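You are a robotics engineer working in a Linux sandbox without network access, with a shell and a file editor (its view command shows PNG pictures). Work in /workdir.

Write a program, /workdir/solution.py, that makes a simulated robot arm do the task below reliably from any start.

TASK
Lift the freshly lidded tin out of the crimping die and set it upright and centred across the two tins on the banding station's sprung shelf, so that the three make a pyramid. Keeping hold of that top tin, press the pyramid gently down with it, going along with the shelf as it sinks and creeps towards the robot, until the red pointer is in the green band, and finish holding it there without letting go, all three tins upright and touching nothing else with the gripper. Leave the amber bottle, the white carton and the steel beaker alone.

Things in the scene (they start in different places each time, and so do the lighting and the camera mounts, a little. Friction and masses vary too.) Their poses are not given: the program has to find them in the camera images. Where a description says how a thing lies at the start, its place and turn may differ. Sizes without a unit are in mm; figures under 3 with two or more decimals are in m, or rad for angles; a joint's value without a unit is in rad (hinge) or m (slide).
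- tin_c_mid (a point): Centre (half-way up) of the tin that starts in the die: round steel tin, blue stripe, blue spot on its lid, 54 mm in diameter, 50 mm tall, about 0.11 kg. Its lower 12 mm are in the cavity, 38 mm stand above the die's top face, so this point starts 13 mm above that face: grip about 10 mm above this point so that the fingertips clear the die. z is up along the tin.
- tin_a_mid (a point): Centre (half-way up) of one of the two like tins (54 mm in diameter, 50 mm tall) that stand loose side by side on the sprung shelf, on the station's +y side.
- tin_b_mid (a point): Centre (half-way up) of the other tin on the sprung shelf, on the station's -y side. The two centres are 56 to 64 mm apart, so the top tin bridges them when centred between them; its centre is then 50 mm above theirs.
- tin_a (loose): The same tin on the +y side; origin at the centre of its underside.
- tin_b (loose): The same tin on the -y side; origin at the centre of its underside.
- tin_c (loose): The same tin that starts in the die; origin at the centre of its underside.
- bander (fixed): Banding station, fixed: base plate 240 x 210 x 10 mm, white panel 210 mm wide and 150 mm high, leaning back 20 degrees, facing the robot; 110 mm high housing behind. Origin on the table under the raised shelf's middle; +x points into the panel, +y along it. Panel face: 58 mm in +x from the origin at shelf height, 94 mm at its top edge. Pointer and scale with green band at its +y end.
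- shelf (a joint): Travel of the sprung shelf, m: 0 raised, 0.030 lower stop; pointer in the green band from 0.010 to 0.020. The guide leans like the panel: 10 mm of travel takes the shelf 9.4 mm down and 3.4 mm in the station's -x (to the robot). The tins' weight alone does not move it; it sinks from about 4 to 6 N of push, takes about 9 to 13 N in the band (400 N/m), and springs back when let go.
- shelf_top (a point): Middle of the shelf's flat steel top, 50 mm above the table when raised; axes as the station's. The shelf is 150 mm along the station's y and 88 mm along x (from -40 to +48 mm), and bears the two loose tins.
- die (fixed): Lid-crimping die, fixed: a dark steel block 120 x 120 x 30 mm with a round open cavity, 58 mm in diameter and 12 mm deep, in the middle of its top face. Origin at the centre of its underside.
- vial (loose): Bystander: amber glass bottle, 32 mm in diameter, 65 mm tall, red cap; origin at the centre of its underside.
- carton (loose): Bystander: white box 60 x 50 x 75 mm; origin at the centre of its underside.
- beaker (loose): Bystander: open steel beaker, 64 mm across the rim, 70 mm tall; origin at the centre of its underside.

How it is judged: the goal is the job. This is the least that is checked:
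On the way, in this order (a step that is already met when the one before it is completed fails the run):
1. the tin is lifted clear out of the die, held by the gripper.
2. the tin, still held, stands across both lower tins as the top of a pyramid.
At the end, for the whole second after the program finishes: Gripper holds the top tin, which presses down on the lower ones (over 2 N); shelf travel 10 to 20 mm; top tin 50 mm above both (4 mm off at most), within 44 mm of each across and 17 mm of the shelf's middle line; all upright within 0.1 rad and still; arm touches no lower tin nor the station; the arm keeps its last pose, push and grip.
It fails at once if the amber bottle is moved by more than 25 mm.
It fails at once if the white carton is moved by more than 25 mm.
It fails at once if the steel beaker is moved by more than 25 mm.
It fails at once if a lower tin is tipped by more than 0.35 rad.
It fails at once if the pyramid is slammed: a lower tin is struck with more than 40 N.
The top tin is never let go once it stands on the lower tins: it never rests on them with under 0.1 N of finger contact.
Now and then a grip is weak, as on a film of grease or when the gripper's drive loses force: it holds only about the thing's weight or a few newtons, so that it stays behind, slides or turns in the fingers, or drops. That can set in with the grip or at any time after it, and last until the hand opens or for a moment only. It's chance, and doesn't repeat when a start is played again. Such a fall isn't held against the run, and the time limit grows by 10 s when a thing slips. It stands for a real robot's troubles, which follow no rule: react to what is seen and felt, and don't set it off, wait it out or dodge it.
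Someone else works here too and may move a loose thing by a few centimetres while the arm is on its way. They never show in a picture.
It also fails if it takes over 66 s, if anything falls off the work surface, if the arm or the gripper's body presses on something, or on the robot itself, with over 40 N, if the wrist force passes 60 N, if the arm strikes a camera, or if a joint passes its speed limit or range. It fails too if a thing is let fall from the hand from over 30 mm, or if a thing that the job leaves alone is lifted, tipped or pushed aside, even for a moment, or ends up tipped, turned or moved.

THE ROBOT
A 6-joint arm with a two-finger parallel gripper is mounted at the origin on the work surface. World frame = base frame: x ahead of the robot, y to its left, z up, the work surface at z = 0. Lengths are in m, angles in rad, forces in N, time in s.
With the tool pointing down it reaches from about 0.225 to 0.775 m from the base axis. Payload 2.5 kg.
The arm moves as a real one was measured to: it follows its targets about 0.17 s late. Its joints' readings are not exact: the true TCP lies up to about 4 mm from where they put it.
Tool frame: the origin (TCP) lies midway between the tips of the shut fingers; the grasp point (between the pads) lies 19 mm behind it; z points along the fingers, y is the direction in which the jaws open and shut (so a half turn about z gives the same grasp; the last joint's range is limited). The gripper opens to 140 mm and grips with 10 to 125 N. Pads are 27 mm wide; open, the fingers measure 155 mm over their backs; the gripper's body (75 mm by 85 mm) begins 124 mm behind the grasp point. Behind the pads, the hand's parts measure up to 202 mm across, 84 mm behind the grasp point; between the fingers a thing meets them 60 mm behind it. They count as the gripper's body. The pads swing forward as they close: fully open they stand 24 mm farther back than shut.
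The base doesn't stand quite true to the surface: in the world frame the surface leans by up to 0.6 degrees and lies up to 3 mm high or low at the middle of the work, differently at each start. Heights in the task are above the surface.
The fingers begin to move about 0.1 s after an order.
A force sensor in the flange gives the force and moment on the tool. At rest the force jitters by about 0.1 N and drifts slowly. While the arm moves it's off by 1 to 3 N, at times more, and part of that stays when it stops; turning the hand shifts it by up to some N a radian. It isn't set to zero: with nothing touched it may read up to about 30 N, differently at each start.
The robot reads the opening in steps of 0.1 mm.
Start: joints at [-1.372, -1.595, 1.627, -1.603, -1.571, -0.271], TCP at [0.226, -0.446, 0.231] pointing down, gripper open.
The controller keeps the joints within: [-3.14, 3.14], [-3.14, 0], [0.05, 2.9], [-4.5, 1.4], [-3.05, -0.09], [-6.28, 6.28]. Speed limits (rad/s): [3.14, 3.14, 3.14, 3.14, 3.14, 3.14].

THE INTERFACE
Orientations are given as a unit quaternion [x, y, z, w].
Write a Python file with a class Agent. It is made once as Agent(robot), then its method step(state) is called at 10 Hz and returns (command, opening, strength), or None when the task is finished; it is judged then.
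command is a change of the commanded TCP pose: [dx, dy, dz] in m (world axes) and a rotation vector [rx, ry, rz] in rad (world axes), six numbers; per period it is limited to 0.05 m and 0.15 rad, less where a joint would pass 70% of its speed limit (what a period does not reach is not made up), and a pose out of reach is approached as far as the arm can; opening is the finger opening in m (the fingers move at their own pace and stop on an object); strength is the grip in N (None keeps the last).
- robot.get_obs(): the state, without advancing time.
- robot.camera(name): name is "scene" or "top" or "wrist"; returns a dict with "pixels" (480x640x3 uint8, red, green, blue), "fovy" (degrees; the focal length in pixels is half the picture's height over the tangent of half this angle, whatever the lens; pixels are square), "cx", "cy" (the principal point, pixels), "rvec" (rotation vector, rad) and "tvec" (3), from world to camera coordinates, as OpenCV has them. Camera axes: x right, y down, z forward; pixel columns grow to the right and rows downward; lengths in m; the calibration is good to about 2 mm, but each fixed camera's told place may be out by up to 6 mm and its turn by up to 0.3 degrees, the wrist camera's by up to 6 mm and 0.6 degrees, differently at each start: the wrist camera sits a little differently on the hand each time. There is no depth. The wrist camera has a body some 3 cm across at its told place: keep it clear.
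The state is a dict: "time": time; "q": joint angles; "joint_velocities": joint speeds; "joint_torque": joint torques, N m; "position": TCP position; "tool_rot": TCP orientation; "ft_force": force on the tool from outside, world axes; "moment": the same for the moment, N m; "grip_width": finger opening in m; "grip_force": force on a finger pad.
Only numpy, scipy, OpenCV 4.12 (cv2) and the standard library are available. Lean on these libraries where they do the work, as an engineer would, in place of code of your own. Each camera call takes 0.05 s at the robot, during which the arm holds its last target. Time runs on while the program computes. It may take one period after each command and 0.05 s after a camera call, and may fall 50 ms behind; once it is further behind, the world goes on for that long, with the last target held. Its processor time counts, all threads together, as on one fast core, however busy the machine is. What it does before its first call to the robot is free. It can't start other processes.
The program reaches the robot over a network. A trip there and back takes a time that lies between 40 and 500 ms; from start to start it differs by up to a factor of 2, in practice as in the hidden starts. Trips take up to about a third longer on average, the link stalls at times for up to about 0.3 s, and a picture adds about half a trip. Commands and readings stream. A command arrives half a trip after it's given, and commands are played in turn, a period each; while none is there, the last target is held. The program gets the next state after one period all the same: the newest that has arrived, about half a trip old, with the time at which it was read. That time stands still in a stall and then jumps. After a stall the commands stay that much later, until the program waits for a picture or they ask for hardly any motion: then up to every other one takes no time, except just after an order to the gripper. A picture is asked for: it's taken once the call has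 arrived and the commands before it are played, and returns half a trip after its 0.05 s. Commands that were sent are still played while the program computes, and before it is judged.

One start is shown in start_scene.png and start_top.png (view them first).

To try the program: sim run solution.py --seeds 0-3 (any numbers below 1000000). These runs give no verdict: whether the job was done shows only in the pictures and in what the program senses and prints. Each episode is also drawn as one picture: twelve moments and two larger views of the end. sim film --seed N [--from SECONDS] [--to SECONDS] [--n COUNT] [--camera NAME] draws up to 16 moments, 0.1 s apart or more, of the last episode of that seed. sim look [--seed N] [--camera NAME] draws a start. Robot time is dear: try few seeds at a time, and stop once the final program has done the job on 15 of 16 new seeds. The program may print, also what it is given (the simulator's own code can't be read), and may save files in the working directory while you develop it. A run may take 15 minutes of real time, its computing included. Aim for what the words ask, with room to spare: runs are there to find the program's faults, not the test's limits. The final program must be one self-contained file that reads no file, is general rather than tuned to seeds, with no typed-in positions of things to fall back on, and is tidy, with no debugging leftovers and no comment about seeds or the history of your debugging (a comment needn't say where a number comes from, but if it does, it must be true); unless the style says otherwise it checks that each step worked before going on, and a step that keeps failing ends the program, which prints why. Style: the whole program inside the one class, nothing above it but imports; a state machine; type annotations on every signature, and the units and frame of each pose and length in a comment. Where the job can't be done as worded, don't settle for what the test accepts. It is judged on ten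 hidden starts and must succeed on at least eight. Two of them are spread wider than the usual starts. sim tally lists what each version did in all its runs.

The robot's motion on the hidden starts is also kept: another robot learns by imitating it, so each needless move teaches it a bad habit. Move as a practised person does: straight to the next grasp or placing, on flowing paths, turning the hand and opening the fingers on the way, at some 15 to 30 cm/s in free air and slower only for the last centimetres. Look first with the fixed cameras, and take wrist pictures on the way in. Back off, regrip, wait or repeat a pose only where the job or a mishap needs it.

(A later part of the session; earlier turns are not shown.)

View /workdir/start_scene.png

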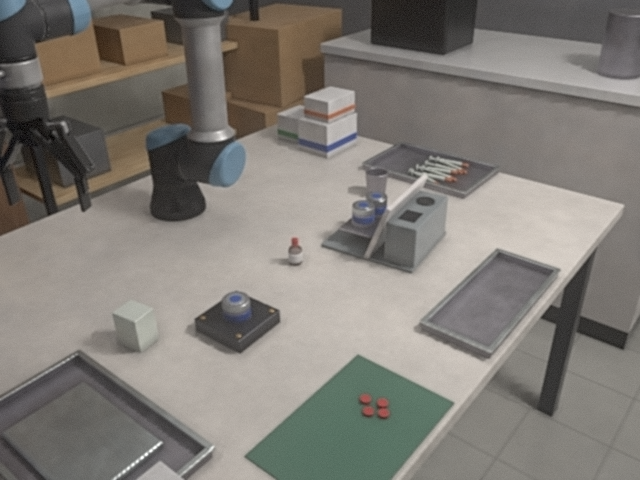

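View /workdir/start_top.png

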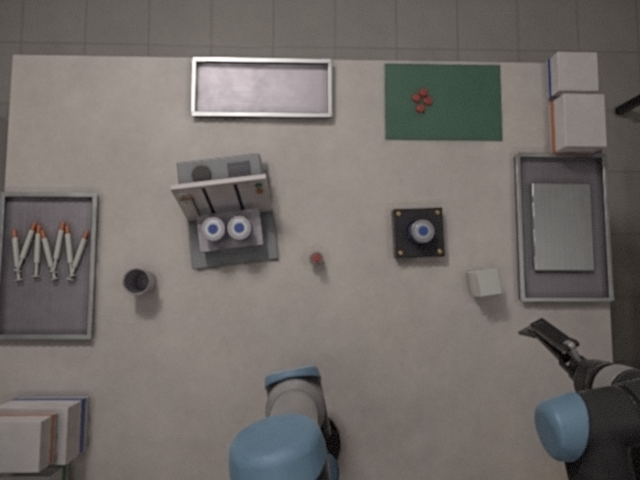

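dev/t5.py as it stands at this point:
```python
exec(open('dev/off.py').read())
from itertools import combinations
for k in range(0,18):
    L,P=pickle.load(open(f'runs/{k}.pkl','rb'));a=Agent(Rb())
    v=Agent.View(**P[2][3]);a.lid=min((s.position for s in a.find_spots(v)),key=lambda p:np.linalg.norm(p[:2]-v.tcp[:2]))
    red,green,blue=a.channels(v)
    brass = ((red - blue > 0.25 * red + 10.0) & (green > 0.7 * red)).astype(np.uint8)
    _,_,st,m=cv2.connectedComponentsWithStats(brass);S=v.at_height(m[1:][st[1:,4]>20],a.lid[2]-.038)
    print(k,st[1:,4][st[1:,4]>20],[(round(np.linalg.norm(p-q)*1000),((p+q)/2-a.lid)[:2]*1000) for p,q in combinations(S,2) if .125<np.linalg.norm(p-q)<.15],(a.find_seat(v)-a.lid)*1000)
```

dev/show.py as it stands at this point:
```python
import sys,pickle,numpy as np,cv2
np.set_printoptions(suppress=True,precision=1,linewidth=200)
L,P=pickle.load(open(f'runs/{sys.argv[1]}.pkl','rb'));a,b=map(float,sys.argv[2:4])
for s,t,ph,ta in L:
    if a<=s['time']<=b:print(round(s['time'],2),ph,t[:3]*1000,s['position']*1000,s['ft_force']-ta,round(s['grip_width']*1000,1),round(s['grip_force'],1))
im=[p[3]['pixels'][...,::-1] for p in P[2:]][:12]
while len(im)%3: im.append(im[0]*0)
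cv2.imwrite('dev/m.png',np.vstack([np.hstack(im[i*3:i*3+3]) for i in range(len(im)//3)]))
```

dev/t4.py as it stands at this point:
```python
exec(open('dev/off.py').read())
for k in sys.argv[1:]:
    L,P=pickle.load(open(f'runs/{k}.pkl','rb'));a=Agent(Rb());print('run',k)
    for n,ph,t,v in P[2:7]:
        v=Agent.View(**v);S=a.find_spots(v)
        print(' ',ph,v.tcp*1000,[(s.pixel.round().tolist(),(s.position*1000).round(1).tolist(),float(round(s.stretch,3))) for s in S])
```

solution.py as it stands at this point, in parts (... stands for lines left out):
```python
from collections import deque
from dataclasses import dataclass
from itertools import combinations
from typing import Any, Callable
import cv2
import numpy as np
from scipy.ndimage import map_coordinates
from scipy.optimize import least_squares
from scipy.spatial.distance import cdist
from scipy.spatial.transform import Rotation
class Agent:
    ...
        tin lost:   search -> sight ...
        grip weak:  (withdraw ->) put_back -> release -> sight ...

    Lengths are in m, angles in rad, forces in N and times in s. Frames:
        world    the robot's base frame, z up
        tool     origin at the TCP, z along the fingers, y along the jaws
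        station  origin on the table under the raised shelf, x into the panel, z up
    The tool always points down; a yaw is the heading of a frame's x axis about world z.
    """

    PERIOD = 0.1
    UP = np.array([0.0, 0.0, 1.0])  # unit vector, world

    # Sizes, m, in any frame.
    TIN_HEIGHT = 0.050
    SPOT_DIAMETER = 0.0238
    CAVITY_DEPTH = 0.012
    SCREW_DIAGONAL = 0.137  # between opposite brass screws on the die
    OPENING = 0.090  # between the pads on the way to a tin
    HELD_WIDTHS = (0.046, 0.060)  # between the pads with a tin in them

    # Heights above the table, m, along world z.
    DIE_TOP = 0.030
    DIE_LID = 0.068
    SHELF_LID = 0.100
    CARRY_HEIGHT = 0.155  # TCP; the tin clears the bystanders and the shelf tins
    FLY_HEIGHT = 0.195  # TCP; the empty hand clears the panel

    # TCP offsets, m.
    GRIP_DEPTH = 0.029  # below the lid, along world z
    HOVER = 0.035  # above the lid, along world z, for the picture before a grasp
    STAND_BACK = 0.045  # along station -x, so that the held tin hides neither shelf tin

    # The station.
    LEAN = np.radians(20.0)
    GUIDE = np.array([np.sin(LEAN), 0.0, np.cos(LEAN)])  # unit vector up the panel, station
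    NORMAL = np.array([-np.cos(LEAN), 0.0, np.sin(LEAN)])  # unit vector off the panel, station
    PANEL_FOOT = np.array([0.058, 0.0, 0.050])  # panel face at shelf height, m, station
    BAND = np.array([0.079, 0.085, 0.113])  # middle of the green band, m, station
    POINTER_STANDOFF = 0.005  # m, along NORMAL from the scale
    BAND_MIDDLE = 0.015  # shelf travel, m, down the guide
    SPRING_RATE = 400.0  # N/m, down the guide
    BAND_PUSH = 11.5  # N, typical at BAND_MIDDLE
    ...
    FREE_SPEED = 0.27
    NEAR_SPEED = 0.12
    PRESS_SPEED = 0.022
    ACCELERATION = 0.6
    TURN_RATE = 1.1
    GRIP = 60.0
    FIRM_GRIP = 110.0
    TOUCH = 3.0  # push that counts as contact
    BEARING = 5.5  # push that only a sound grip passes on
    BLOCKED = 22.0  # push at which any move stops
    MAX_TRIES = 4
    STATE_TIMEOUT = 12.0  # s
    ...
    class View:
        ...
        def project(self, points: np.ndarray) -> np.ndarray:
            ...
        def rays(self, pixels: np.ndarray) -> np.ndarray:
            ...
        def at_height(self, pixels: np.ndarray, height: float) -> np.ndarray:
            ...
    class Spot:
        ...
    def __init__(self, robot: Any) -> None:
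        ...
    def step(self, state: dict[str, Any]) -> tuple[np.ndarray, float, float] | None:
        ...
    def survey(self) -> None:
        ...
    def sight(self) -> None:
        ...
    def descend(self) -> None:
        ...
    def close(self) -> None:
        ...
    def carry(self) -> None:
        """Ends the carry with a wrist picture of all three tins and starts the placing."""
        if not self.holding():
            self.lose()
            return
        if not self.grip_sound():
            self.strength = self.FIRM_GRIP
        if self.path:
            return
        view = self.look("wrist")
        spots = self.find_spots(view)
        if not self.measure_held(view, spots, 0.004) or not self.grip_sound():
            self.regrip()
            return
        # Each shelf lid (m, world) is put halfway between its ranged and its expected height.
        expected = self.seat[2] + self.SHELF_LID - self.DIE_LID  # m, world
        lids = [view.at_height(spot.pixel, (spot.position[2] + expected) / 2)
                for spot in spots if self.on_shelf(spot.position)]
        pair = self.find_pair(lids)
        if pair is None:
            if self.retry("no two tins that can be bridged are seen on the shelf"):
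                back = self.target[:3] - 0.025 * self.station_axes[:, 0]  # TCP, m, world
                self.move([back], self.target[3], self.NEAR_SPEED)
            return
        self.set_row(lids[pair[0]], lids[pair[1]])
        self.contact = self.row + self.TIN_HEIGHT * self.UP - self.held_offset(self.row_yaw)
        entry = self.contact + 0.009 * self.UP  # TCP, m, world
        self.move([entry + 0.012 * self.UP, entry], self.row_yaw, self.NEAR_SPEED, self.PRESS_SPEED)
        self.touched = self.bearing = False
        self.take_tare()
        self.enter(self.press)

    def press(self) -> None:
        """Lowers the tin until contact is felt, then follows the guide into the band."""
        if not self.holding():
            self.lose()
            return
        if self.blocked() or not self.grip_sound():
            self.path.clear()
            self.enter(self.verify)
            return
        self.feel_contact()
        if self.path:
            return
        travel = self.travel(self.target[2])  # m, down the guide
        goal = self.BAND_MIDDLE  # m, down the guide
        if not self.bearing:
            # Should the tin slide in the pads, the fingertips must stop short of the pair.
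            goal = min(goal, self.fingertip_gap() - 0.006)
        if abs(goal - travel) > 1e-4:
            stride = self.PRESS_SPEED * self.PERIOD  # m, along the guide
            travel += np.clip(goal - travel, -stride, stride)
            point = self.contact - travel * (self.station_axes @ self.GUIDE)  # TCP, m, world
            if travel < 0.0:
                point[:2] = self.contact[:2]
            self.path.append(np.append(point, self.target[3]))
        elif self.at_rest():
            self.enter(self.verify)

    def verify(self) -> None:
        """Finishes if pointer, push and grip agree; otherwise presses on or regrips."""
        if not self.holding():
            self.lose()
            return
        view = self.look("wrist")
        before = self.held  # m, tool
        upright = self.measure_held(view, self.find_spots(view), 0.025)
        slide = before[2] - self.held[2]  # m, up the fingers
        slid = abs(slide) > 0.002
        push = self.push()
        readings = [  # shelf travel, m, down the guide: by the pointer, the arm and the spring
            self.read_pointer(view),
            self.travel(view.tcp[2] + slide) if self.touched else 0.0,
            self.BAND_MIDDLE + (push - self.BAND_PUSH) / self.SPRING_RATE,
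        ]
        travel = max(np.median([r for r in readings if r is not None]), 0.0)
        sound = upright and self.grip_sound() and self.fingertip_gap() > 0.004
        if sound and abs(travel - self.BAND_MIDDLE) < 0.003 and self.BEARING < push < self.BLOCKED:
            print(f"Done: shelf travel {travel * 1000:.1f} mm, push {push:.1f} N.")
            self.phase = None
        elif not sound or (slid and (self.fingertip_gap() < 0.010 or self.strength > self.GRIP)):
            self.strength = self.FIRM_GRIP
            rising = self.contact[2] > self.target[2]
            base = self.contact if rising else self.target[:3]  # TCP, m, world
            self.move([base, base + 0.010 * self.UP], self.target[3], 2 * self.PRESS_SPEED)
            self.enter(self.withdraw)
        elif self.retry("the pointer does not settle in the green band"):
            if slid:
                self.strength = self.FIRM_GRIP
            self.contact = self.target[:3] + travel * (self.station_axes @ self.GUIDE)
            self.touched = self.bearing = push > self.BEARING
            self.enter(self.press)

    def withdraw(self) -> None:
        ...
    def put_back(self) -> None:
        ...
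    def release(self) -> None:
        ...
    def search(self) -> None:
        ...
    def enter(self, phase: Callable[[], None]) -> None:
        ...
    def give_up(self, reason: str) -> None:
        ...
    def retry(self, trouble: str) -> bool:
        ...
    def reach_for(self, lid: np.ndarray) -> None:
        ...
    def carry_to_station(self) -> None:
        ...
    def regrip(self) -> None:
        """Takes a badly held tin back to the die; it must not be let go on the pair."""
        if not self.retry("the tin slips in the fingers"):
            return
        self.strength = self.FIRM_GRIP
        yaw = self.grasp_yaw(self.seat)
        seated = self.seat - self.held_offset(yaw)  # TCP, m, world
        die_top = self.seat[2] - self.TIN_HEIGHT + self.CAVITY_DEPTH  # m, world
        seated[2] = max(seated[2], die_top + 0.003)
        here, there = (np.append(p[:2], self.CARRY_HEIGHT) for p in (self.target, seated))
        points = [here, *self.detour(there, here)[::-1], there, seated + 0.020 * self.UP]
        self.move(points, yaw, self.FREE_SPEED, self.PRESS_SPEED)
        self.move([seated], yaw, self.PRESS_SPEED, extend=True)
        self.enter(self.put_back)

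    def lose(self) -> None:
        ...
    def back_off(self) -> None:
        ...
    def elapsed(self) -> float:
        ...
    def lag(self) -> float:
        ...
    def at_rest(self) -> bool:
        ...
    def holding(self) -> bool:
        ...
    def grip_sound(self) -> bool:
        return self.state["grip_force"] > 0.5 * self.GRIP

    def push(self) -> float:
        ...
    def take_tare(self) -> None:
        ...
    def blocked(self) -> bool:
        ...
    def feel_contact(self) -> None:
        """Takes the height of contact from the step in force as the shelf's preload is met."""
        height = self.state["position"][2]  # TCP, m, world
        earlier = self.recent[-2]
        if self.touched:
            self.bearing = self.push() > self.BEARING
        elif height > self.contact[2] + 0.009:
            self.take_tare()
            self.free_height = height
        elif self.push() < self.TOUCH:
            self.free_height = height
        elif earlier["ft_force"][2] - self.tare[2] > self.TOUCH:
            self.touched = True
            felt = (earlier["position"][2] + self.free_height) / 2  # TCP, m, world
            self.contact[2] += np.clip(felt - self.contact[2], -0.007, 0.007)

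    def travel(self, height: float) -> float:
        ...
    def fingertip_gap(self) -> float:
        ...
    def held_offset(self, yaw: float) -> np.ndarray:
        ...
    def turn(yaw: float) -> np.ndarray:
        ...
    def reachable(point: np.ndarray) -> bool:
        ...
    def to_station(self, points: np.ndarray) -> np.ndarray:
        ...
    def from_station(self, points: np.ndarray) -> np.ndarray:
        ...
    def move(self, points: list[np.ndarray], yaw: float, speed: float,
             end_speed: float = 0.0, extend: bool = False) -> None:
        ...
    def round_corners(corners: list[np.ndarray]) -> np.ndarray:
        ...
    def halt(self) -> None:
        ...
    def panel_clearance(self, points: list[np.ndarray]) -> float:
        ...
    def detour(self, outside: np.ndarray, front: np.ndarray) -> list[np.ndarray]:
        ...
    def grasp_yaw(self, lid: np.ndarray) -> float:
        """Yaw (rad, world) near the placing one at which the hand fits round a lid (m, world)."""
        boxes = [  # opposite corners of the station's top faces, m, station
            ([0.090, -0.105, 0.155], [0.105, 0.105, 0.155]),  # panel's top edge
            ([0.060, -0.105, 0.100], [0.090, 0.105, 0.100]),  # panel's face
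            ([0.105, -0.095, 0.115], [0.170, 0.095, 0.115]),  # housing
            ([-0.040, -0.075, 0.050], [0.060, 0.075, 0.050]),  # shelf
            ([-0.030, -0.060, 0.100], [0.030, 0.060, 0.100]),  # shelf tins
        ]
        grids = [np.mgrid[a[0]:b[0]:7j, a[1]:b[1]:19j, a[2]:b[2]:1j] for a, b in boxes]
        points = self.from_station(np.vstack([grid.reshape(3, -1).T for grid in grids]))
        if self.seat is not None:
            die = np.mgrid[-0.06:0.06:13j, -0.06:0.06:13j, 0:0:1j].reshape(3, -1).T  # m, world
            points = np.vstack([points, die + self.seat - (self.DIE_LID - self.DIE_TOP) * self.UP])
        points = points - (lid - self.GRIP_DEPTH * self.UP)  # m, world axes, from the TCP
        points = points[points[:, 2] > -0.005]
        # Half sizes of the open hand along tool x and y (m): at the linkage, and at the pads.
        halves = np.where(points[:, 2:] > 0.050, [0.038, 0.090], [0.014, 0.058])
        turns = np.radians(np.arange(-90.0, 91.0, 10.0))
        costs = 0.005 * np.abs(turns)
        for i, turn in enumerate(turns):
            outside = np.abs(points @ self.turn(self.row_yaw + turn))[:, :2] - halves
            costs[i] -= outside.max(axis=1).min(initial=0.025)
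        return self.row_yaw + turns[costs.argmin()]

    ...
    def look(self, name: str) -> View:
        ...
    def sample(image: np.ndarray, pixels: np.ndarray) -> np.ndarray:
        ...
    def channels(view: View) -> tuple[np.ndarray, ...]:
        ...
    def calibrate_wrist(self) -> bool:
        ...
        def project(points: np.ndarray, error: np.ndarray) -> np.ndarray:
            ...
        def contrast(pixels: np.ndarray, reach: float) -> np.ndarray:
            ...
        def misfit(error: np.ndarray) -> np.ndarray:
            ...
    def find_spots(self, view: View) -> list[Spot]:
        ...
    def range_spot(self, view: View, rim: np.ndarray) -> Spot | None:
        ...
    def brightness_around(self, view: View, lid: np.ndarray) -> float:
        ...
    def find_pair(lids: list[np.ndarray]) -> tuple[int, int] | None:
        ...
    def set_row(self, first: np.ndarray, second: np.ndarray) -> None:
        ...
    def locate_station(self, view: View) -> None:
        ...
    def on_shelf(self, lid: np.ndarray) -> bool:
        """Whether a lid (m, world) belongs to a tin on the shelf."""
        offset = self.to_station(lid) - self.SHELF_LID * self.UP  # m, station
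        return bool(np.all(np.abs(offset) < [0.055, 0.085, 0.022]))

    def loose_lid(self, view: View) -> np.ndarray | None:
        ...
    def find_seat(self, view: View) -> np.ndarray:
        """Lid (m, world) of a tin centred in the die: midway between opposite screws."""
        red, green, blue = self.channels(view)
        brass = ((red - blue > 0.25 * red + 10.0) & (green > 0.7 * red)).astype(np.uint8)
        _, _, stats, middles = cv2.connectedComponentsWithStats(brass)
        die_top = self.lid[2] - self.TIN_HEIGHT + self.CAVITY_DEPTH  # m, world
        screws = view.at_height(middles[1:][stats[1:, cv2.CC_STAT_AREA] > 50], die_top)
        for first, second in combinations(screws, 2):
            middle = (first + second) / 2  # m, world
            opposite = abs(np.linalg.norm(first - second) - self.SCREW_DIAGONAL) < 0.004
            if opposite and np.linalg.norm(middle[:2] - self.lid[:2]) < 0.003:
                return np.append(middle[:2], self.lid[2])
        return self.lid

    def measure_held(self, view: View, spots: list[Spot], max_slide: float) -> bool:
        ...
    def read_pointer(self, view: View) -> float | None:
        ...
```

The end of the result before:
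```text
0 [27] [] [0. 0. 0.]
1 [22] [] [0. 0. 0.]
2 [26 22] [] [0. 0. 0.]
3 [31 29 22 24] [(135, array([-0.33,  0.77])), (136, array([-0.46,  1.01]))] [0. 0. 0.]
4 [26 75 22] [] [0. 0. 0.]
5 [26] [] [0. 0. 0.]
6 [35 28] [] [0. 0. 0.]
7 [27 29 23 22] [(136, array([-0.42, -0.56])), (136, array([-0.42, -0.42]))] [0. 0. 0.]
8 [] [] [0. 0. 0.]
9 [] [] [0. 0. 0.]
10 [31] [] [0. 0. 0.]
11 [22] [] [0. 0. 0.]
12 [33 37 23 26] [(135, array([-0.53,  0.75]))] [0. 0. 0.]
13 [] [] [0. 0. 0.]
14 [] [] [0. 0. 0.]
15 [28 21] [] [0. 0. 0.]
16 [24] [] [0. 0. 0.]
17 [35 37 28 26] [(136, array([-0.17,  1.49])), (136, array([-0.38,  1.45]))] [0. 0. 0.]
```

```bash
cd /workdir; python3 - <<'E'
s=open('solution.py').read()
def rep(a,b):
    global s
    assert s.count(a)==1,(s.count(a),a);s=s.replace(a,b)
rep("((red - blue > 0.25 * red + 10.0) & (green > 0.7 * red))","(np.minimum(red, green) - blue > 0.1 * green + 3.0)")
rep("OPENING = 0.090","OPENING = 0.082")
rep("[0.038, 0.090], [0.014, 0.058]","[0.038, 0.088], [0.014, 0.054]")
rep("0.5 * self.GRIP","0.8 * self.GRIP")
rep('''        # Each shelf lid (m, world) is put halfway between its ranged and its expected height.
''','''        # Each shelf lid (m, world) is put at the higher of its ranged and its expected height.
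''')
rep("(spot.position[2] + expected) / 2","max(spot.position[2], expected)")
rep('''        entry = self.contact + 0.009 * self.UP  # TCP, m, world
        self.move([entry + 0.012 * self.UP, entry]''','''        entry = self.contact + self.CONTACT_DOUBT * self.UP  # TCP, m, world
        self.move([entry + 0.010 * self.UP, entry]''')
rep("self.contact[2] + 0.009","self.contact[2] + self.CONTACT_DOUBT")
rep("            self.contact[2] += np.clip(felt - self.contact[2], -0.007, 0.007)\n","            self.contact[2] = max(felt, self.contact[2] - self.CONTACT_DOUBT)\n")
rep("    STAND_BACK =","    CONTACT_DOUBT = 0.011  # either side of the expected contact with the pair, along world z\n    STAND_BACK =")
rep('''        if self.blocked() or not self.grip_sound():
            self.path.clear()
''','''        if self.path and not self.grip_sound():
            self.regrip()
            return
        if self.blocked() or not self.grip_sound():
            self.path.clear()
''')
rep('''        if not self.retry("the tin slips in the fingers"):''','''        if not self.retry("the grip on the tin is weak"):''')
rep('''            self.strength = self.FIRM_GRIP
            rising = self.contact[2] > self.target[2]
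            base = self.contact if rising else self.target[:3]  # TCP, m, world
''','''            self.strength = self.FIRM_GRIP
            sunk = self.target[2] < self.contact[2]
            base = self.contact if sunk else self.target[:3]  # TCP, m, world
''')
rep('''        here, there = (np.append(p[:2], self.CARRY_HEIGHT) for p in (self.target, seated))
''','''        here = np.append(self.target[:2], self.CARRY_HEIGHT)  # TCP, m, world
        there = np.append(seated[:2], self.CARRY_HEIGHT)  # TCP, m, world
''')
open('solution.py','w').write(s)
E
sed -i 's/brass = .*/brass=(np.minimum(red, green) - blue > 0.1 * green + 3.0).astype(np.uint8)/' dev/t5.py; python3 dev/t5.py; sed -n 125,420p solution.py
```

```text
0 [118  70  54] [(134, array([-0.16,  0.1 ]))] [-0.16  0.1   0.  ]
1 [67 61 84 70] [(135, array([-0.47,  0.59])), (135, array([-0.41,  0.75]))] [-0.47  0.59  0.  ]
2 [144 131 103 113] [(136, array([-1.26,  1.04])), (136, array([-1.14,  1.08]))] [-1.26  1.04  0.  ]
3 [129 115 118 100] [(135, array([-0.26,  0.61])), (136, array([-0.5 ,  0.59]))] [-0.26  0.61  0.  ]
4 [111 155 125 105] [(136, array([-0.91, -0.09]))] [-0.91 -0.09  0.  ]
5 [120  72  54] [(134, array([-0.2,  0.1]))] [-0.2  0.1  0. ]
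6 [141 123  56 111] [(136, array([-0.3 ,  0.12])), (135, array([-0.35, -0.51]))] [-0.3   0.12  0.  ]
7 [112 132  99 104] [(136, array([ 0.06, -0.44])), (136, array([-0.26, -0.34]))] [ 0.06 -0.44  0.  ]
8 [83 94 75 88] [(135, array([-0.23, -0.46])), (136, array([-0.24, -0.51]))] [-0.23 -0.46  0.  ]
9 [49 47 43 37] [(136, array([-0.88,  0.35])), (135, array([-0.82,  0.22]))] [0. 0. 0.]
10 [140 120  32  76] [(135, array([-1.1 ,  0.69])), (134, array([0.52, 0.97]))] [-1.1   0.69  0.  ]
11 [79 82 58 72] [(135, array([-0.27, -0.88])), (135, array([-0.09, -1.04]))] [-0.27 -0.88  0.  ]
12 [118  91 159  66  90] [(135, array([-0.23,  1.01])), (135, array([-0.56,  0.96]))] [-0.23  1.01  0.  ]
13 [110  89  97  78] [(136, array([ 0.13, -0.91])), (136, array([ 0.2 , -0.87]))] [ 0.13 -0.91  0.  ]
14 [77 99 50 58] [(135, array([ 0.3 , -0.98])), (136, array([ 0.1 , -0.88]))] [ 0.3  -0.98  0.  ]
15 [124  94  88  73] [(136, array([0.16, 0.62])), (135, array([0.34, 0.58]))] [0.16 0.62 0.  ]
16 [107  71  69  62  23] [(135, array([0.23, 0.54])), (135, array([0.42, 0.64]))] [0.23 0.54 0.  ]
17 [131 134 117 118] [(136, array([-0.22,  1.44])), (136, array([-0.24,  1.25]))] [-0.22  1.44  0.  ]
        self.opening = self.OPENING  # m, between the pads
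        self.strength = self.GRIP
        self.recent: deque[dict[str, Any]] = deque([self.state], maxlen=4)
        self.tare = np.zeros(3)  # reading with nothing touched, N, world

        self.mount_axes = np.eye(3)  # wrist camera as told: rotation, camera to tool
        self.mount_origin = np.zeros(3)  # wrist camera as told: position, m, tool
        self.mount_error = np.zeros(4)  # true less told: position (m, tool) and roll (rad)

        self.station = np.zeros(3)  # origin, m, world
        self.station_axes = np.eye(3)  # rotation, station to world
        self.row = np.zeros(3)  # midway between the shelf tins' lids, m, world
        self.row_yaw = 0.0  # tool yaw that lines the jaws up with them, rad, world
        self.seat: np.ndarray | None = None  # lid of a tin centred in the die, m, world
        self.lid = np.zeros(3)  # lid of the tin to fetch, m, world
        self.held = np.zeros(3)  # lid of the tin in the hand, m, tool

        self.contact = np.zeros(3)  # TCP as the tin meets the raised pair, m, world
        self.touched = False
        self.bearing = False
        self.free_height = 0.0  # TCP height at the last reading without contact, m, world

    def step(self, state: dict[str, Any]) -> tuple[np.ndarray, float, float] | None:
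        """Runs the present state and plays the next pose of the path."""
        if state["time"] > self.state["time"]:
            self.recent.append(state)
        self.state = state
        if self.elapsed() > self.STATE_TIMEOUT:
            self.give_up(f"the step '{self.phase.__name__}' does not end")
        else:
            self.phase()
        if self.phase is None:
            return None
        change = np.zeros(4)
        if self.path:
            change = self.path.popleft() - self.target
            self.target = self.target + change
        return np.insert(change, 3, [0.0, 0.0]), self.opening, self.strength

    # ------------------------------------------------------------------ states

    def survey(self) -> None:
        """Finds the tins and the station from above, and calibrates the wrist camera."""
        view = self.look("top")
        spots = self.find_spots(view)
        lids = [view.at_height(spot.pixel, self.SHELF_LID) for spot in spots]  # m, world
        pair = self.find_pair(lids)
        others = [view.at_height(spot.pixel, self.DIE_LID) for spot in spots]  # m, world
        others = [p for i, p in enumerate(others) if pair and i not in pair and self.reachable(p)]
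        if not others:
            self.retry("the top camera does not show the three tins")
            return
        if not self.calibrate_wrist():
            self.retry("the wrist camera does not show the fingertips")
            return
        self.set_row(lids[pair[0]], lids[pair[1]])
        self.locate_station(view)
        self.reach_for(others[np.argmin([self.brightness_around(view, lid) for lid in others])])

    def sight(self) -> None:
        """Ends the reach with a wrist picture of the tin and starts the descent."""
        if self.path:
            return
        view = self.look("wrist")
        lid = self.loose_lid(view)
        if lid is None:
            if self.retry("the tin is not where it was expected"):
                self.enter(self.search)
            return
        if np.linalg.norm(lid[:2] - self.target[:2]) > 0.05:
            if self.retry("the tin keeps moving away"):
                self.reach_for(lid)
            return
        self.lid = lid
        if self.seat is None:
            self.seat = self.find_seat(view)
        grasp = lid - self.GRIP_DEPTH * self.UP  # TCP, m, world
        over = np.append(grasp[:2], min(self.target[2], lid[2] + 0.012))  # TCP, m, world
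        self.move([over, grasp], self.target[3], self.NEAR_SPEED)
        self.take_tare()
        self.enter(self.descend)

    def descend(self) -> None:
        """Lowers the open fingers around the tin."""
        if self.blocked():
            self.back_off()
        elif not self.path and self.lag() < 0.020:
            self.opening, self.strength = 0.0, self.GRIP
            self.enter(self.close)

    def close(self) -> None:
        """Starts the carry once the pads are felt to bear on the tin."""
        if self.holding() and self.grip_sound():
            self.held = np.array([0.0, 0.0, -self.GRIP_DEPTH])
            self.carry_to_station()
        elif self.state["grip_width"] < self.HELD_WIDTHS[0] or self.elapsed() > 2.0:
            if self.retry("the fingers get no grip on the tin"):
                self.opening = self.OPENING
                self.enter(self.release)

    def carry(self) -> None:
        """Ends the carry with a wrist picture of all three tins and starts the placing."""
        if not self.holding():
            self.lose()
            return
        if not self.grip_sound():
            self.strength = self.FIRM_GRIP
        if self.path:
            return
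        view = self.look("wrist")
        spots = self.find_spots(view)
        if not self.measure_held(view, spots, 0.004) or not self.grip_sound():
            self.regrip()
            return
        # Each shelf lid (m, world) is put at the higher of its ranged and its expected height.
        expected = self.seat[2] + self.SHELF_LID - self.DIE_LID  # m, world
        lids = [view.at_height(spot.pixel, max(spot.position[2], expected))
                for spot in spots if self.on_shelf(spot.position)]
        pair = self.find_pair(lids)
        if pair is None:
            if self.retry("no two tins that can be bridged are seen on the shelf"):
                back = self.target[:3] - 0.025 * self.station_axes[:, 0]  # TCP, m, world
                self.move([back], self.target[3], self.NEAR_SPEED)
            return
        self.set_row(lids[pair[0]], lids[pair[1]])
        self.contact = self.row + self.TIN_HEIGHT * self.UP - self.held_offset(self.row_yaw)
        entry = self.contact + self.CONTACT_DOUBT * self.UP  # TCP, m, world
        self.move([entry + 0.010 * self.UP, entry], self.row_yaw, self.NEAR_SPEED, self.PRESS_SPEED)
        self.touched = self.bearing = False
        self.take_tare()
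        self.enter(self.press)

    def press(self) -> None:
        """Lowers the tin until contact is felt, then follows the guide into the band."""
        if not self.holding():
            self.lose()
            return
        if self.path and not self.grip_sound():
            self.regrip()
            return
        if self.blocked() or not self.grip_sound():
            self.path.clear()
            self.enter(self.verify)
            return
        self.feel_contact()
        if self.path:
            return
        travel = self.travel(self.target[2])  # m, down the guide
        goal = self.BAND_MIDDLE  # m, down the guide
        if not self.bearing:
            # Should the tin slide in the pads, the fingertips must stop short of the pair.
            goal = min(goal, self.fingertip_gap() - 0.006)
        if abs(goal - travel) > 1e-4:
            stride = self.PRESS_SPEED * self.PERIOD  # m, along the guide
            travel += np.clip(goal - travel, -stride, stride)
            point = self.contact - travel * (self.station_axes @ self.GUIDE)  # TCP, m, world
            if travel < 0.0:
                point[:2] = self.contact[:2]
            self.path.append(np.append(point, self.target[3]))
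        elif self.at_rest():
            self.enter(self.verify)

    def verify(self) -> None:
        """Finishes if pointer, push and grip agree; otherwise presses on or regrips."""
        if not self.holding():
            self.lose()
            return
        view = self.look("wrist")
        before = self.held  # m, tool
        upright = self.measure_held(view, self.find_spots(view), 0.025)
        slide = before[2] - self.held[2]  # m, up the fingers
        slid = abs(slide) > 0.002
        push = self.push()
        readings = [  # shelf travel, m, down the guide: by the pointer, the arm and the spring
            self.read_pointer(view),
            self.travel(view.tcp[2] + slide) if self.touched else 0.0,
            self.BAND_MIDDLE + (push - self.BAND_PUSH) / self.SPRING_RATE,
        ]
        travel = max(np.median([r for r in readings if r is not None]), 0.0)
        sound = upright and self.grip_sound() and self.fingertip_gap() > 0.004
        if sound and abs(travel - self.BAND_MIDDLE) < 0.003 and self.BEARING < push < self.BLOCKED:
            print(f"Done: shelf travel {travel * 1000:.1f} mm, push {push:.1f} N.")
            self.phase = None
        elif not sound or (slid and (self.fingertip_gap() < 0.010 or self.strength > self.GRIP)):
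            self.strength = self.FIRM_GRIP
            sunk = self.target[2] < self.contact[2]
            base = self.contact if sunk else self.target[:3]  # TCP, m, world
            self.move([base, base + 0.010 * self.UP], self.target[3], 2 * self.PRESS_SPEED)
            self.enter(self.withdraw)
        elif self.retry("the pointer does not settle in the green band"):
            if slid:
                self.strength = self.FIRM_GRIP
            self.contact = self.target[:3] + travel * (self.station_axes @ self.GUIDE)
            self.touched = self.bearing = push > self.BEARING
            self.enter(self.press)

    def withdraw(self) -> None:
        """Lifts straight off the pair, and goes for a regrip only if the tin has come along."""
        if not self.holding():
            self.lose()
            return
        if not self.at_rest():
            return
        view = self.look("wrist")
        self.measure_held(view, self.find_spots(view), 0.025)
        underside = view.tcp[2] - self.fingertip_gap()  # m, world
        if underside > self.row[2] + 0.005:
            self.regrip()
        elif self.retry("the grip can't lift the tin, so it has to be renewed on the pair"):
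            self.opening = self.OPENING
            self.enter(self.release)

    def put_back(self) -> None:
        """Sets the tin down in the die, where the hand may open for a fresh grip."""
        if not self.holding():
            self.lose()
            return
        low = self.state["position"][2] < self.seat[2] + 0.030
        if not low:
            self.take_tare()
        if (low and self.push() > self.BEARING) or self.at_rest():
            self.halt()
            self.lid = self.seat
            self.opening = self.OPENING
            self.enter(self.release)

    def release(self) -> None:
        """Waits for the fingers to open, then takes a new look at the tin."""
        if self.state["grip_width"] > self.OPENING - 0.005:
            self.enter(self.sight)

    def search(self) -> None:
        """Looks for the lost tin, drawing the arm in if no camera shows it."""
        if self.path:
            return
        lid = self.loose_lid(self.look("wrist"))  # m, world
        if lid is None:
            lid = self.loose_lid(self.look("top"))
        if lid is not None:
            self.reach_for(lid)
        elif self.retry("the tin is not seen standing upright within reach"):
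            above = np.append(self.target[:2], self.FLY_HEIGHT)  # TCP, m, world
            inward = above[:2] * 0.32 / np.linalg.norm(above[:2])  # TCP, m, world
            self.move([above, np.append(inward, above[2])], self.target[3], self.FREE_SPEED)

    # ------------------------------------------------------------- transitions

    def enter(self, phase: Callable[[], None]) -> None:
        self.phase = phase
        self.entered = self.state["time"]

    def give_up(self, reason: str) -> None:
        print(f"Stopped: {reason}.")
        self.phase = None

    def retry(self, trouble: str) -> bool:
        """Counts a failure; ends the program and returns False if it keeps happening."""
        self.tries[trouble] = self.tries.get(trouble, 0) + 1
        if self.tries[trouble] >= self.MAX_TRIES:
            self.give_up(trouble)
            return False
        print(f"Trying again: {trouble}.")
        return True

    def reach_for(self, lid: np.ndarray) -> None:
        """Heads for the look over a lid (m, world), turning and opening on the way."""
        self.lid = lid
        self.opening = self.OPENING
        start = self.target[:3]  # TCP, m, world
        hover = lid + self.HOVER * self.UP  # TCP, m, world
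        crossing = self.panel_clearance([start, hover]) < 0.09
        height = self.FLY_HEIGHT if crossing else max(hover[2], 0.125)  # TCP, m, world
        points = [np.append(hover[:2], height + 0.02), hover]
        if start[2] < height and np.linalg.norm(hover[:2] - start[:2]) > 0.03:
            points.insert(0, np.append(start[:2], height + 0.02))
        self.move(points, self.grasp_yaw(lid), self.FREE_SPEED)
        self.enter(self.sight)

    def carry_to_station(self) -> None:
        """Lifts the tin and swings it round to the look in front of the shelf tins."""
        above = np.append(self.target[:2], self.CARRY_HEIGHT)  # TCP, m, world
        front = self.row - self.STAND_BACK * self.station_axes[:, 0]  # TCP, m, world
        front[2] = self.CARRY_HEIGHT
        self.move([above, *self.detour(above, front), front], self.row_yaw, self.FREE_SPEED)
        self.enter(self.carry)

    def regrip(self) -> None:
        """Takes a badly held tin back to the die; it must not be let go on the pair."""
        if not self.retry("the grip on the tin is weak"):
            return
        self.strength = self.FIRM_GRIP
        yaw = self.grasp_yaw(self.seat)
        seated = self.seat - self.held_offset(yaw)  # TCP, m, world
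        die_top = self.seat[2] - self.TIN_HEIGHT + self.CAVITY_DEPTH  # m, world
        seated[2] = max(seated[2], die_top + 0.003)
        here = np.append(self.target[:2], self.CARRY_HEIGHT)  # TCP, m, world
```

```bash
cd /workdir; sed -i 's/stats\[1:, cv2.CC_STAT_AREA\] > 50\], die_top/stats[1:, cv2.CC_STAT_AREA] > 35], die_top/; s/SCREW_DIAGONAL = 0.137/SCREW_DIAGONAL = 0.136/' solution.py
mk(){ cat solution.py dev/wrap.py dev/faults.py > dev/w.py; echo "FAULT=$1" >> dev/w.py; sim run dev/w.py --seeds $2; }
mk "mkdrop(7)" 18; mk "mkdrop(13)" 19
```

```text
seed 18: ran (19.57 s)
  peaks (forces smoothed over 0.04 s; joint_speed as a share of its limit): {'wrist_N': 10.64, 'joint_speed': 0.23}
  printed:
    log 18
       row [ 507. -296.  100.] 57.6 -6.9
    0.0 sight [437.6 135.2  68. ]
    3.48 descend (array([434.9, 135.7,  70.8]), array([435. , 135.6,  70.8]))
    4.89 close 
    5.4 carry (0.05115, 61, array([-0.4, -1.3,  9.6]))
    Trying again: the tin leaves the fingers.
    6.7 search 
    7.0 sight [423.5 175.2  68. ]
    Trying again: the tin is not where it was expected.
    9.28 search 
    9.73 sight [451.3 141.6  68. ]
    Trying again: the tin is not where it was expected.
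    11.42 search 
    Trying again: the tin is not seen standing upright within reach.
    13.83 sight [422.7 175.   68. ]
    Trying again: the tin is not where it was expected.
    15.71 search 
    16.16 sight [448.4 141.   68. ]
    Stopped: the tin is not where it was expected.
    17.83 None 
seed 18 drawn, picture: /workdir/pics/film_22_18.png
1 run
seed 19: ran (26.47 s)
  peaks (forces smoothed over 0.04 s; joint_speed as a share of its limit): {'wrist_N': 17.63, 'joint_speed': 0.21}
  printed:
    log 19
       row [435.1 -82.9 100. ] 60.7 -17.7
    0.0 sight [616.9 323.3  68. ]
    4.38 descend (array([611.7, 320.5,  69.3]), array([612.2, 320.4,  69.3]))
    5.62 close 
    6.12 carry (0.05126, 61, array([-0.6, -0.9,  5.4]))
    Trying again: the tin leaves the fingers.
    8.01 search 
    8.32 sight [519.7 157.1  48.9]
    10.06 descend (array([518.8, 156.3,  51.9]), array([612.2, 320.4,  69.3]))
    11.31 close 
    11.81 carry (0.05115, 61, array([-0.9, -0.3,  7.7]))
       held [ -0.5   0.1 -24.4] False [np.float64(0.997), np.float64(0.992), np.float64(1.003)]
    Trying again: the grip on the tin is weak.
    13.71 put_back 
    17.75 release 
    18.25 sight [612.2 320.4  69.3]
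    18.34 descend (array([612.5, 320.3,  71.2]), array([612.2, 320.4,  69.3]))
    18.89 close 
    19.39 carry (0.05115, 62, array([-1. ,  0.6,  4.8]))
       held [  0.1   0.2 -28.6] True [np.float64(0.992), np.float64(1.004), np.float64(1.003)]
       row [430.4 -86.6 101.3] 60.3 -18.1
    21.89 press [430.3 -86.4 122.7]
    24.63 verify 
       held [ -0.1   0.1 -28. ] True [np.float64(0.997)]
       pointer 15.3 felt 14.3 contact [430.3 -86.4 121.3]
    Done: shelf travel 15.3 mm, push 12.2 N.
    24.73 None 
seed 19 drawn, picture: /workdir/pics/film_23_19.png
1 run
```

```bash
cd /workdir; ls runs | tail -30 | tr '\n' ' '; python3 dev/show.py 18 0 0 >/dev/null; python3 dev/show.py 19 10 12.3; python3 dev/show.py 18 0 0 >/dev/null
```

View /workdir/pics/film_22_18.png

```text
0.pkl 1.pkl 10.pkl 11.pkl 12.pkl 13.pkl 14.pkl 15.pkl 16.pkl 17.pkl 18.pkl 19.pkl 2.pkl 3.pkl 4.pkl 5.pkl 6.pkl 7.pkl 8.pkl 9.pkl 10.06 descend [519.6 157.   81.5] [515.9 149.5 116.8] [ 0.3  0.5 -1.6] 82.0 0.0
10.51 descend [519.3 156.7  74.5] [519.7 157.   84.4] [ 0.1  0.6 -0.5] 82.0 0.0
10.61 descend [519.1 156.5  64. ] [519.7 157.1  84. ] [-0.   0.3 -0.7] 82.0 0.0
10.71 descend [518.9 156.4  53.4] [519.8 157.1  83.7] [ 0.   0.8 -0.1] 82.0 0.0
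10.81 descend [518.8 156.3  42.8] [519.8 157.   81.8] [-1.   0.8 -0.3] 82.0 0.0
10.91 descend [518.8 156.3  32.3] [519.6 156.8  76.6] [-0.4  0.1  0.3] 82.0 0.0
11.01 descend [518.8 156.3  25.2] [519.4 156.6  68.2] [-0.3 -1.  -0.1] 82.0 0.0
11.1 descend [518.8 156.3  22.9] [519.2 156.5  59.1] [-0.9 -0.6 -0. ] 82.0 0.0
11.21 descend [518.8 156.3  22.9] [519.  156.4  47.9] [0.1 0.3 0.6] 82.0 0.0
11.31 close [518.8 156.3  22.9] [518.9 156.3  37.7] [ 1.1  0.8 -0.6] 82.0 0.0
11.4 close [518.8 156.3  22.9] [518.8 156.3  30.3] [ 0.7  0.4 -0.9] 82.0 0.0
11.5 close [518.8 156.3  22.9] [518.7 156.3  25.6] [-0.4 -0.1 -0.7] 82.0 0.0
11.6 close [518.8 156.3  22.9] [518.7 156.3  23.7] [-0.3 -0.2 -0.2] 82.0 0.0
11.71 close [518.8 156.3  22.9] [518.8 156.3  23.1] [ 0.1 -0.1 -0.6] 57.5 0.0
11.81 carry [518.8 156.3  25.8] [519.3 156.3  23.5] [-0.9 -0.3  7.7] 51.1 61.0
11.9 carry [518.8 156.3  33.9] [519.3 156.3  23.5] [-0.9 -0.3  8.3] 51.1 60.9
12.0 carry [518.8 156.3  47.6] [519.3 156.3  23.5] [-1.3 -0.5  8.7] 51.1 60.9
12.11 carry [518.8 156.3  66.8] [519.1 156.3  23.7] [ 0.8  0.3 -0.1] 51.1 60.4
12.21 carry [518.7 156.1  91.3] [518.5 156.3  25.3] [ 0.3 -1.3 -2.9] 51.1 60.2
```

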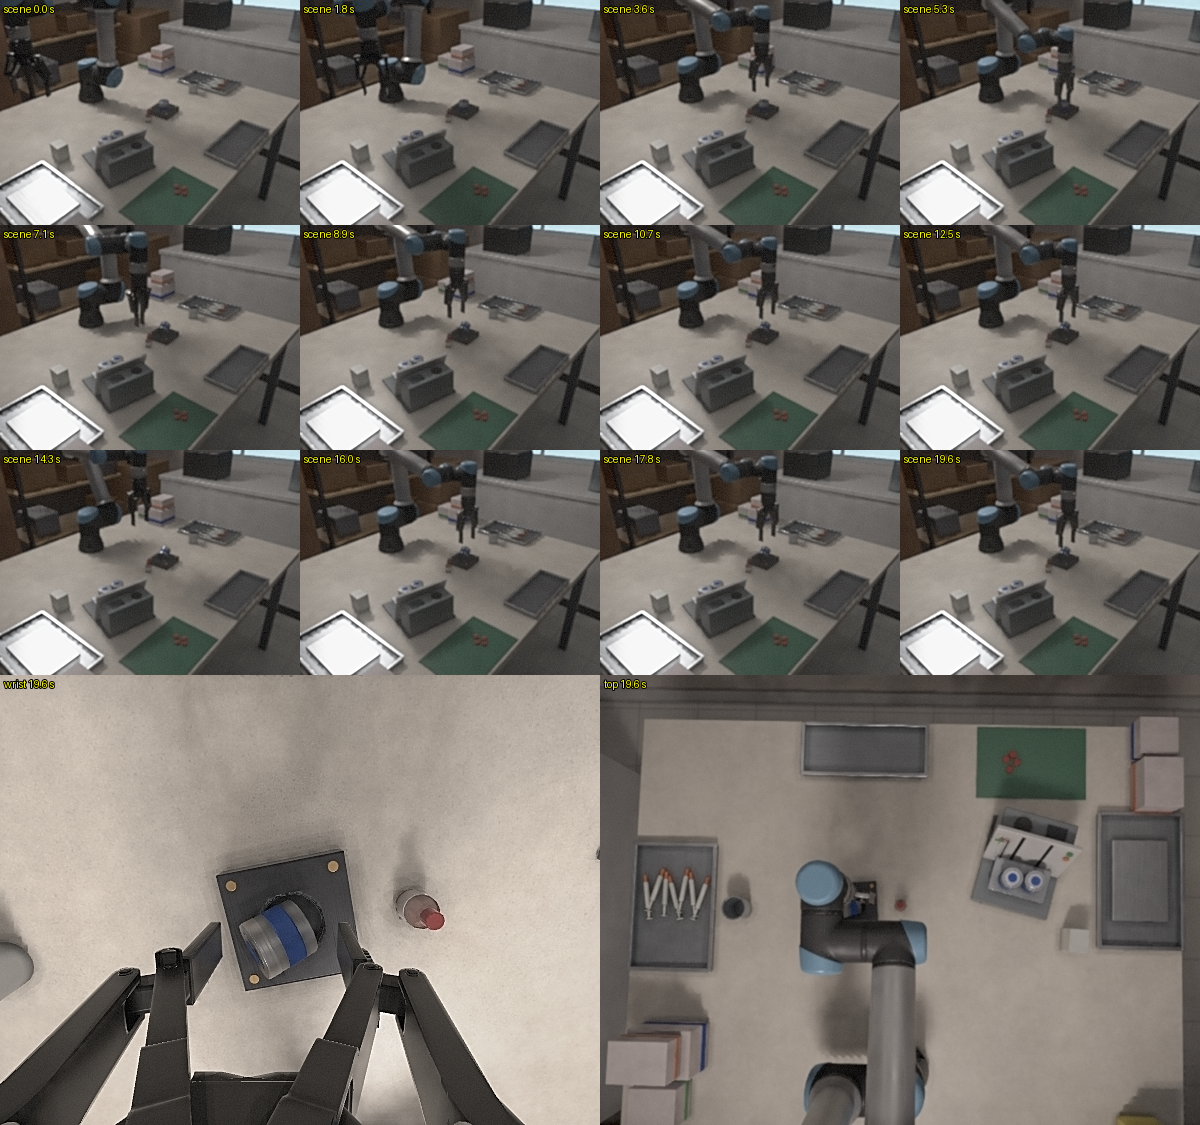

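```bash
cd /workdir; python3 dev/show.py 19 12.2 18.4 | awk 'NR<18||NR>42'; cat > dev/t6.py <<'E'
exec(open('dev/off.py').read())
L,P=pickle.load(open('runs/19.pkl','rb'));a=Agent(Rb())
for n,ph,t,v in P[2:]:
    v=Agent.View(**v);print(ph,round(t,1),v.tcp*1000,[(s.pixel.round(1).tolist(),(s.position*1000).round(1).tolist(),float(round(s.stretch,3))) for s in a.find_spots(v)])
E
python3 dev/t6.py
```

```text
12.21 carry [518.7 156.1  91.3] [518.5 156.3  25.3] [ 0.3 -1.3 -2.9] 51.1 60.2
12.31 carry [516.5 152.1 116.6] [518.5 156.3  31.5] [ 0.3  0.3 -2.9] 51.1 60.2
12.41 carry [510.3 141.1 137.3] [518.6 156.3  42.6] [-0.1  0.8 -4.1] 51.1 60.2
12.51 carry [500.3 123.1 150.1] [518.8 156.3  59.1] [ 0.1 -0.9 -3.8] 51.1 60.2
12.61 carry [487.9 101.  154.8] [518.8 155.8  80.5] [-0.2  0.1 -3.6] 51.1 60.2
12.71 carry [475.3  78.5 155. ] [517.3 152.6 104.1] [-0.  -0.1 -1.8] 51.1 60.2
12.81 carry [462.7  55.9 155. ] [512.7 144.1 125.6] [ 2.2  1.6 -2.1] 51.1 60.3
12.91 carry [450.1  33.4 155. ] [504.6 129.4 141.4] [ 0.6  1.  -2.1] 51.1 60.3
13.01 carry [437.5  10.8 155. ] [493.8 109.9 150.2] [-0.2 -1.  -1.6] 51.1 60.3
13.11 carry [424.9 -11.7 155. ] [481.8  88.3 153.7] [ 0.   1.1 -3. ] 51.1 60.3
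13.21 carry [413.  -33.1 155. ] [469.3  66.1 154.8] [ 1.3  0.5 -1.9] 51.1 60.3
13.31 carry [403.6 -49.9 155. ] [456.7  43.6 155.1] [-0.6  0.9 -3.6] 51.1 60.3
13.4 carry [396.9 -61.8 155. ] [445.2  22.9 155.2] [-1.1  0.6 -1.9] 51.8 45.7
13.51 carry [393.  -68.9 155. ] [431.6  -1.3 155.2] [ 1.2  0.5 -3.7] 50.6 60.6
13.61 carry [391.5 -71.5 155. ] [419.7 -22.6 155.1] [-0.7 -0.4 -4.8] 48.5 115.5
13.71 put_back [393.3 -68.4 155. ] [409.3 -40.7 155.1] [-0.5 -0.6 -1.8] 48.5 114.8
14.14 put_back [397.1 -61.6 155. ] [391.8 -70.9 154.9] [0.1 0.3 0.5] 48.5 114.8
16.75 put_back [612.7 320.4  56.8] [612.4 320.2  68.8] [ 0.1 -1.1 -0.7] 48.5 114.9
16.85 put_back [612.7 320.4  54.7] [612.6 320.3  64.7] [-0.6 -0.8 -0.2] 48.5 114.9
16.95 put_back [612.7 320.4  52.7] [612.6 320.3  62. ] [ 0.1 -0.5  0.6] 48.5 114.9
17.05 put_back [612.7 320.4  50.7] [612.6 320.4  59.7] [ 0.5 -1.  -0.1] 48.5 114.9
17.15 put_back [612.7 320.4  48.6] [612.6 320.4  57.6] [ 0.7 -1.1  0.1] 48.5 114.9
17.25 put_back [612.7 320.4  46.6] [612.6 320.4  55.6] [ 0.3 -0.6 -0.2] 48.5 114.9
17.35 put_back [612.7 320.4  44.9] [612.6 320.4  53.5] [ 0.3 -0.6 -1.2] 48.5 114.9
17.45 put_back [612.7 320.4  44.9] [612.6 320.4  51.5] [-0.  -0.6 -0.3] 48.5 114.9
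17.55 put_back [612.7 320.4  44.9] [612.6 320.4  49.5] [-0.  -0.7 -1. ] 48.5 114.9
17.65 put_back [612.7 320.4  44.9] [612.6 320.4  47.4] [ 0.8 -0.8 -1. ] 48.5 114.9
17.75 release [612.7 320.4  44.9] [613.3 320.5  46.9] [-2.  -2.7 15. ] 48.5 116.5
17.84 release [612.7 320.4  44.9] [613.6 320.6  46.9] [-2.4 -2.6 17.3] 48.5 116.7
17.95 release [612.7 320.4  44.9] [613.7 320.7  46.9] [-2.7 -3.  17.9] 48.5 116.8
18.05 release [612.7 320.4  44.9] [613.7 320.7  46.8] [ 1.2 -0.6  3.5] 49.6 90.7
18.15 release [612.7 320.4  44.9] [612.8 320.4  45.1] [ 0.8 -0.8  0.9] 72.9 0.0
18.25 sight [612.7 320.4  44.9] [612.7 320.4  45. ] [ 0.6 -1.2  0.6] 82.0 0.0
18.34 descend [612.5 320.3  43.7] [612.7 320.4  44.9] [-0.1 -0.1 -0.4] 82.0 0.0
sight 4.4 [615.86 321.35 113.02] [([300.3, 262.3], [611.7, 320.5, 69.3], 0.996)]
search 8.3 [430.85  -2.19 155.15] [([431.8, 226.4], [418.3, -116.8, 92.2], 0.973), ([358.8, 225.7], [436.7, -58.0, 88.6], 1.004), ([116.1, 203.4], [519.7, 157.1, 48.9], 0.995)]
sight 10.1 [519.23 156.27  92.71] [([297.6, 259.4], [518.8, 156.3, 51.9], 0.983)]
carry 13.7 [396.38 -63.2  155.01] [([290.6, 288.6], [395.8, -63.1, 179.4], 0.997), ([349.7, 208.0], [420.0, -115.6, 93.6], 0.992), ([275.4, 207.3], [439.2, -56.5, 93.1], 1.003)]
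sight 18.3 [612.75 320.4   44.95] [([290.5, 289.2], [612.5, 320.3, 71.2], 0.993)]
carry 21.9 [396.75 -62.61 154.99] [([290.1, 290.1], [396.8, -62.8, 183.6], 0.992), ([350.6, 208.3], [419.5, -115.7, 90.6], 1.004), ([276.4, 207.5], [439.2, -56.7, 93.8], 1.003)]
verify 24.7 [425.79 -85.24 107.81] [([290.1, 290.1], [425.6, -85.3, 135.8], 0.997)]
```

```bash
cd /workdir; python3 - <<'E'
s=open('solution.py').read()
def rep(a,b):
    global s
    assert s.count(a)==1,(s.count(a),a);s=s.replace(a,b)
rep("(0.046, 0.060)","(0.043, 0.060)")
rep("[0.055, 0.085, 0.022]","[0.055, 0.085, 0.025]")
rep('''        """Takes a badly held tin back to the die; it must not be let go on the pair."""''','''        """Takes a badly held tin back to the die, so as not to let go of it on the pair."""''')
rep('''    The tool always points down;''','''    The "pair" are the two tins on the shelf. A "lid" is the middle of a tin's top.
    The tool always points down;''')
rep('''        self.touched = False
        self.bearing = False
''','''        self.touched = False  # contact with the pair has been felt
        self.bearing = False  # the grip is passing the push on to the shelf
''')
rep('''        here = np.append(self.target[:2], self.CARRY_HEIGHT)  # TCP, m, world
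        there''','''        here = np.append(self.target[:2], self.CARRY_HEIGHT)  # TCP, m, world
        there''')
open('solution.py','w').write(s)
import ast
t=ast.parse(s);print([type(n).__name__ for n in t.body])
for n in ast.walk(t):
    if isinstance(n,ast.Lambda):print('lambda')
    if isinstance(n,ast.FunctionDef):
        if n.returns is None or any(a.annotation is None and a.arg!='self' for a in n.args.args):print(n.name)
E
awk 'length>100' solution.py; wc -l solution.py; sed -n '420,$p' solution.py | grep -n "def " | wc -l; sim run solution.py --seeds 100-107
```

```text
['ImportFrom', 'ImportFrom', 'ImportFrom', 'ImportFrom', 'Import', 'Import', 'ImportFrom', 'ImportFrom', 'ImportFrom', 'ImportFrom', 'ClassDef']
842 solution.py
42
seed 100: ran (11.88 s)
  peaks (forces smoothed over 0.04 s; joint_speed as a share of its limit): {'wrist_N': 9.31, 'joint_speed': 0.18}
  printed:
    Done: shelf travel 13.2 mm, push 10.7 N.
seed 101: ran (12.37 s)
  peaks (forces smoothed over 0.04 s; joint_speed as a share of its limit): {'wrist_N': 9.56, 'joint_speed': 0.2}
  printed:
    Done: shelf travel 14.8 mm, push 11.4 N.
seed 102: ran (23.26 s)
  peaks (forces smoothed over 0.04 s; joint_speed as a share of its limit): {'wrist_N': 14.97, 'joint_speed': 0.19}
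  printed:
    Trying again: the grip on the tin is weak.
    Trying again: the grip on the tin is weak.
    Done: shelf travel 14.9 mm, push 11.5 N.
seed 103: ran (11.24 s)
  peaks (forces smoothed over 0.04 s; joint_speed as a share of its limit): {'wrist_N': 9.42, 'joint_speed': 0.21}
  printed:
    Done: shelf travel 13.8 mm, push 9.6 N.
seed 104: ran (11.35 s)
  peaks (forces smoothed over 0.04 s; joint_speed as a share of its limit): {'wrist_N': 9.83, 'joint_speed': 0.18}
  printed:
    Done: shelf travel 13.9 mm, push 10.5 N.
seed 105: ran (11.22 s)
  peaks (forces smoothed over 0.04 s; joint_speed as a share of its limit): {'wrist_N': 11.77, 'joint_speed': 0.2}
  printed:
    Done: shelf travel 15.5 mm, push 13.1 N.
seed 106: ran (19.86 s)
  peaks (forces smoothed over 0.04 s; joint_speed as a share of its limit): {'wrist_N': 10.85, 'joint_speed': 0.2}
  printed:
    Trying again: the grip on the tin is weak.
    Done: shelf travel 14.4 mm, push 11.9 N.
seed 107: ran (11.65 s)
  peaks (forces smoothed over 0.04 s; joint_speed as a share of its limit): {'wrist_N': 11.92, 'joint_speed': 0.17}
  printed:
    Done: shelf travel 14.6 mm, push 12.1 N.
seed 100 drawn, picture: /workdir/pics/film_31_100.png
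seed 101 drawn, picture: /workdir/pics/film_31_101.png
seed 102 drawn, picture: /workdir/pics/film_31_102.png
seed 103 drawn, picture: /workdir/pics/film_31_103.png
seed 104 drawn, picture: /workdir/pics/film_31_104.png
seed 105 drawn, picture: /workdir/pics/film_31_105.png
seed 106 drawn, picture: /workdir/pics/film_31_106.png
seed 107 drawn, picture: /workdir/pics/film_31_107.png
8 run
```

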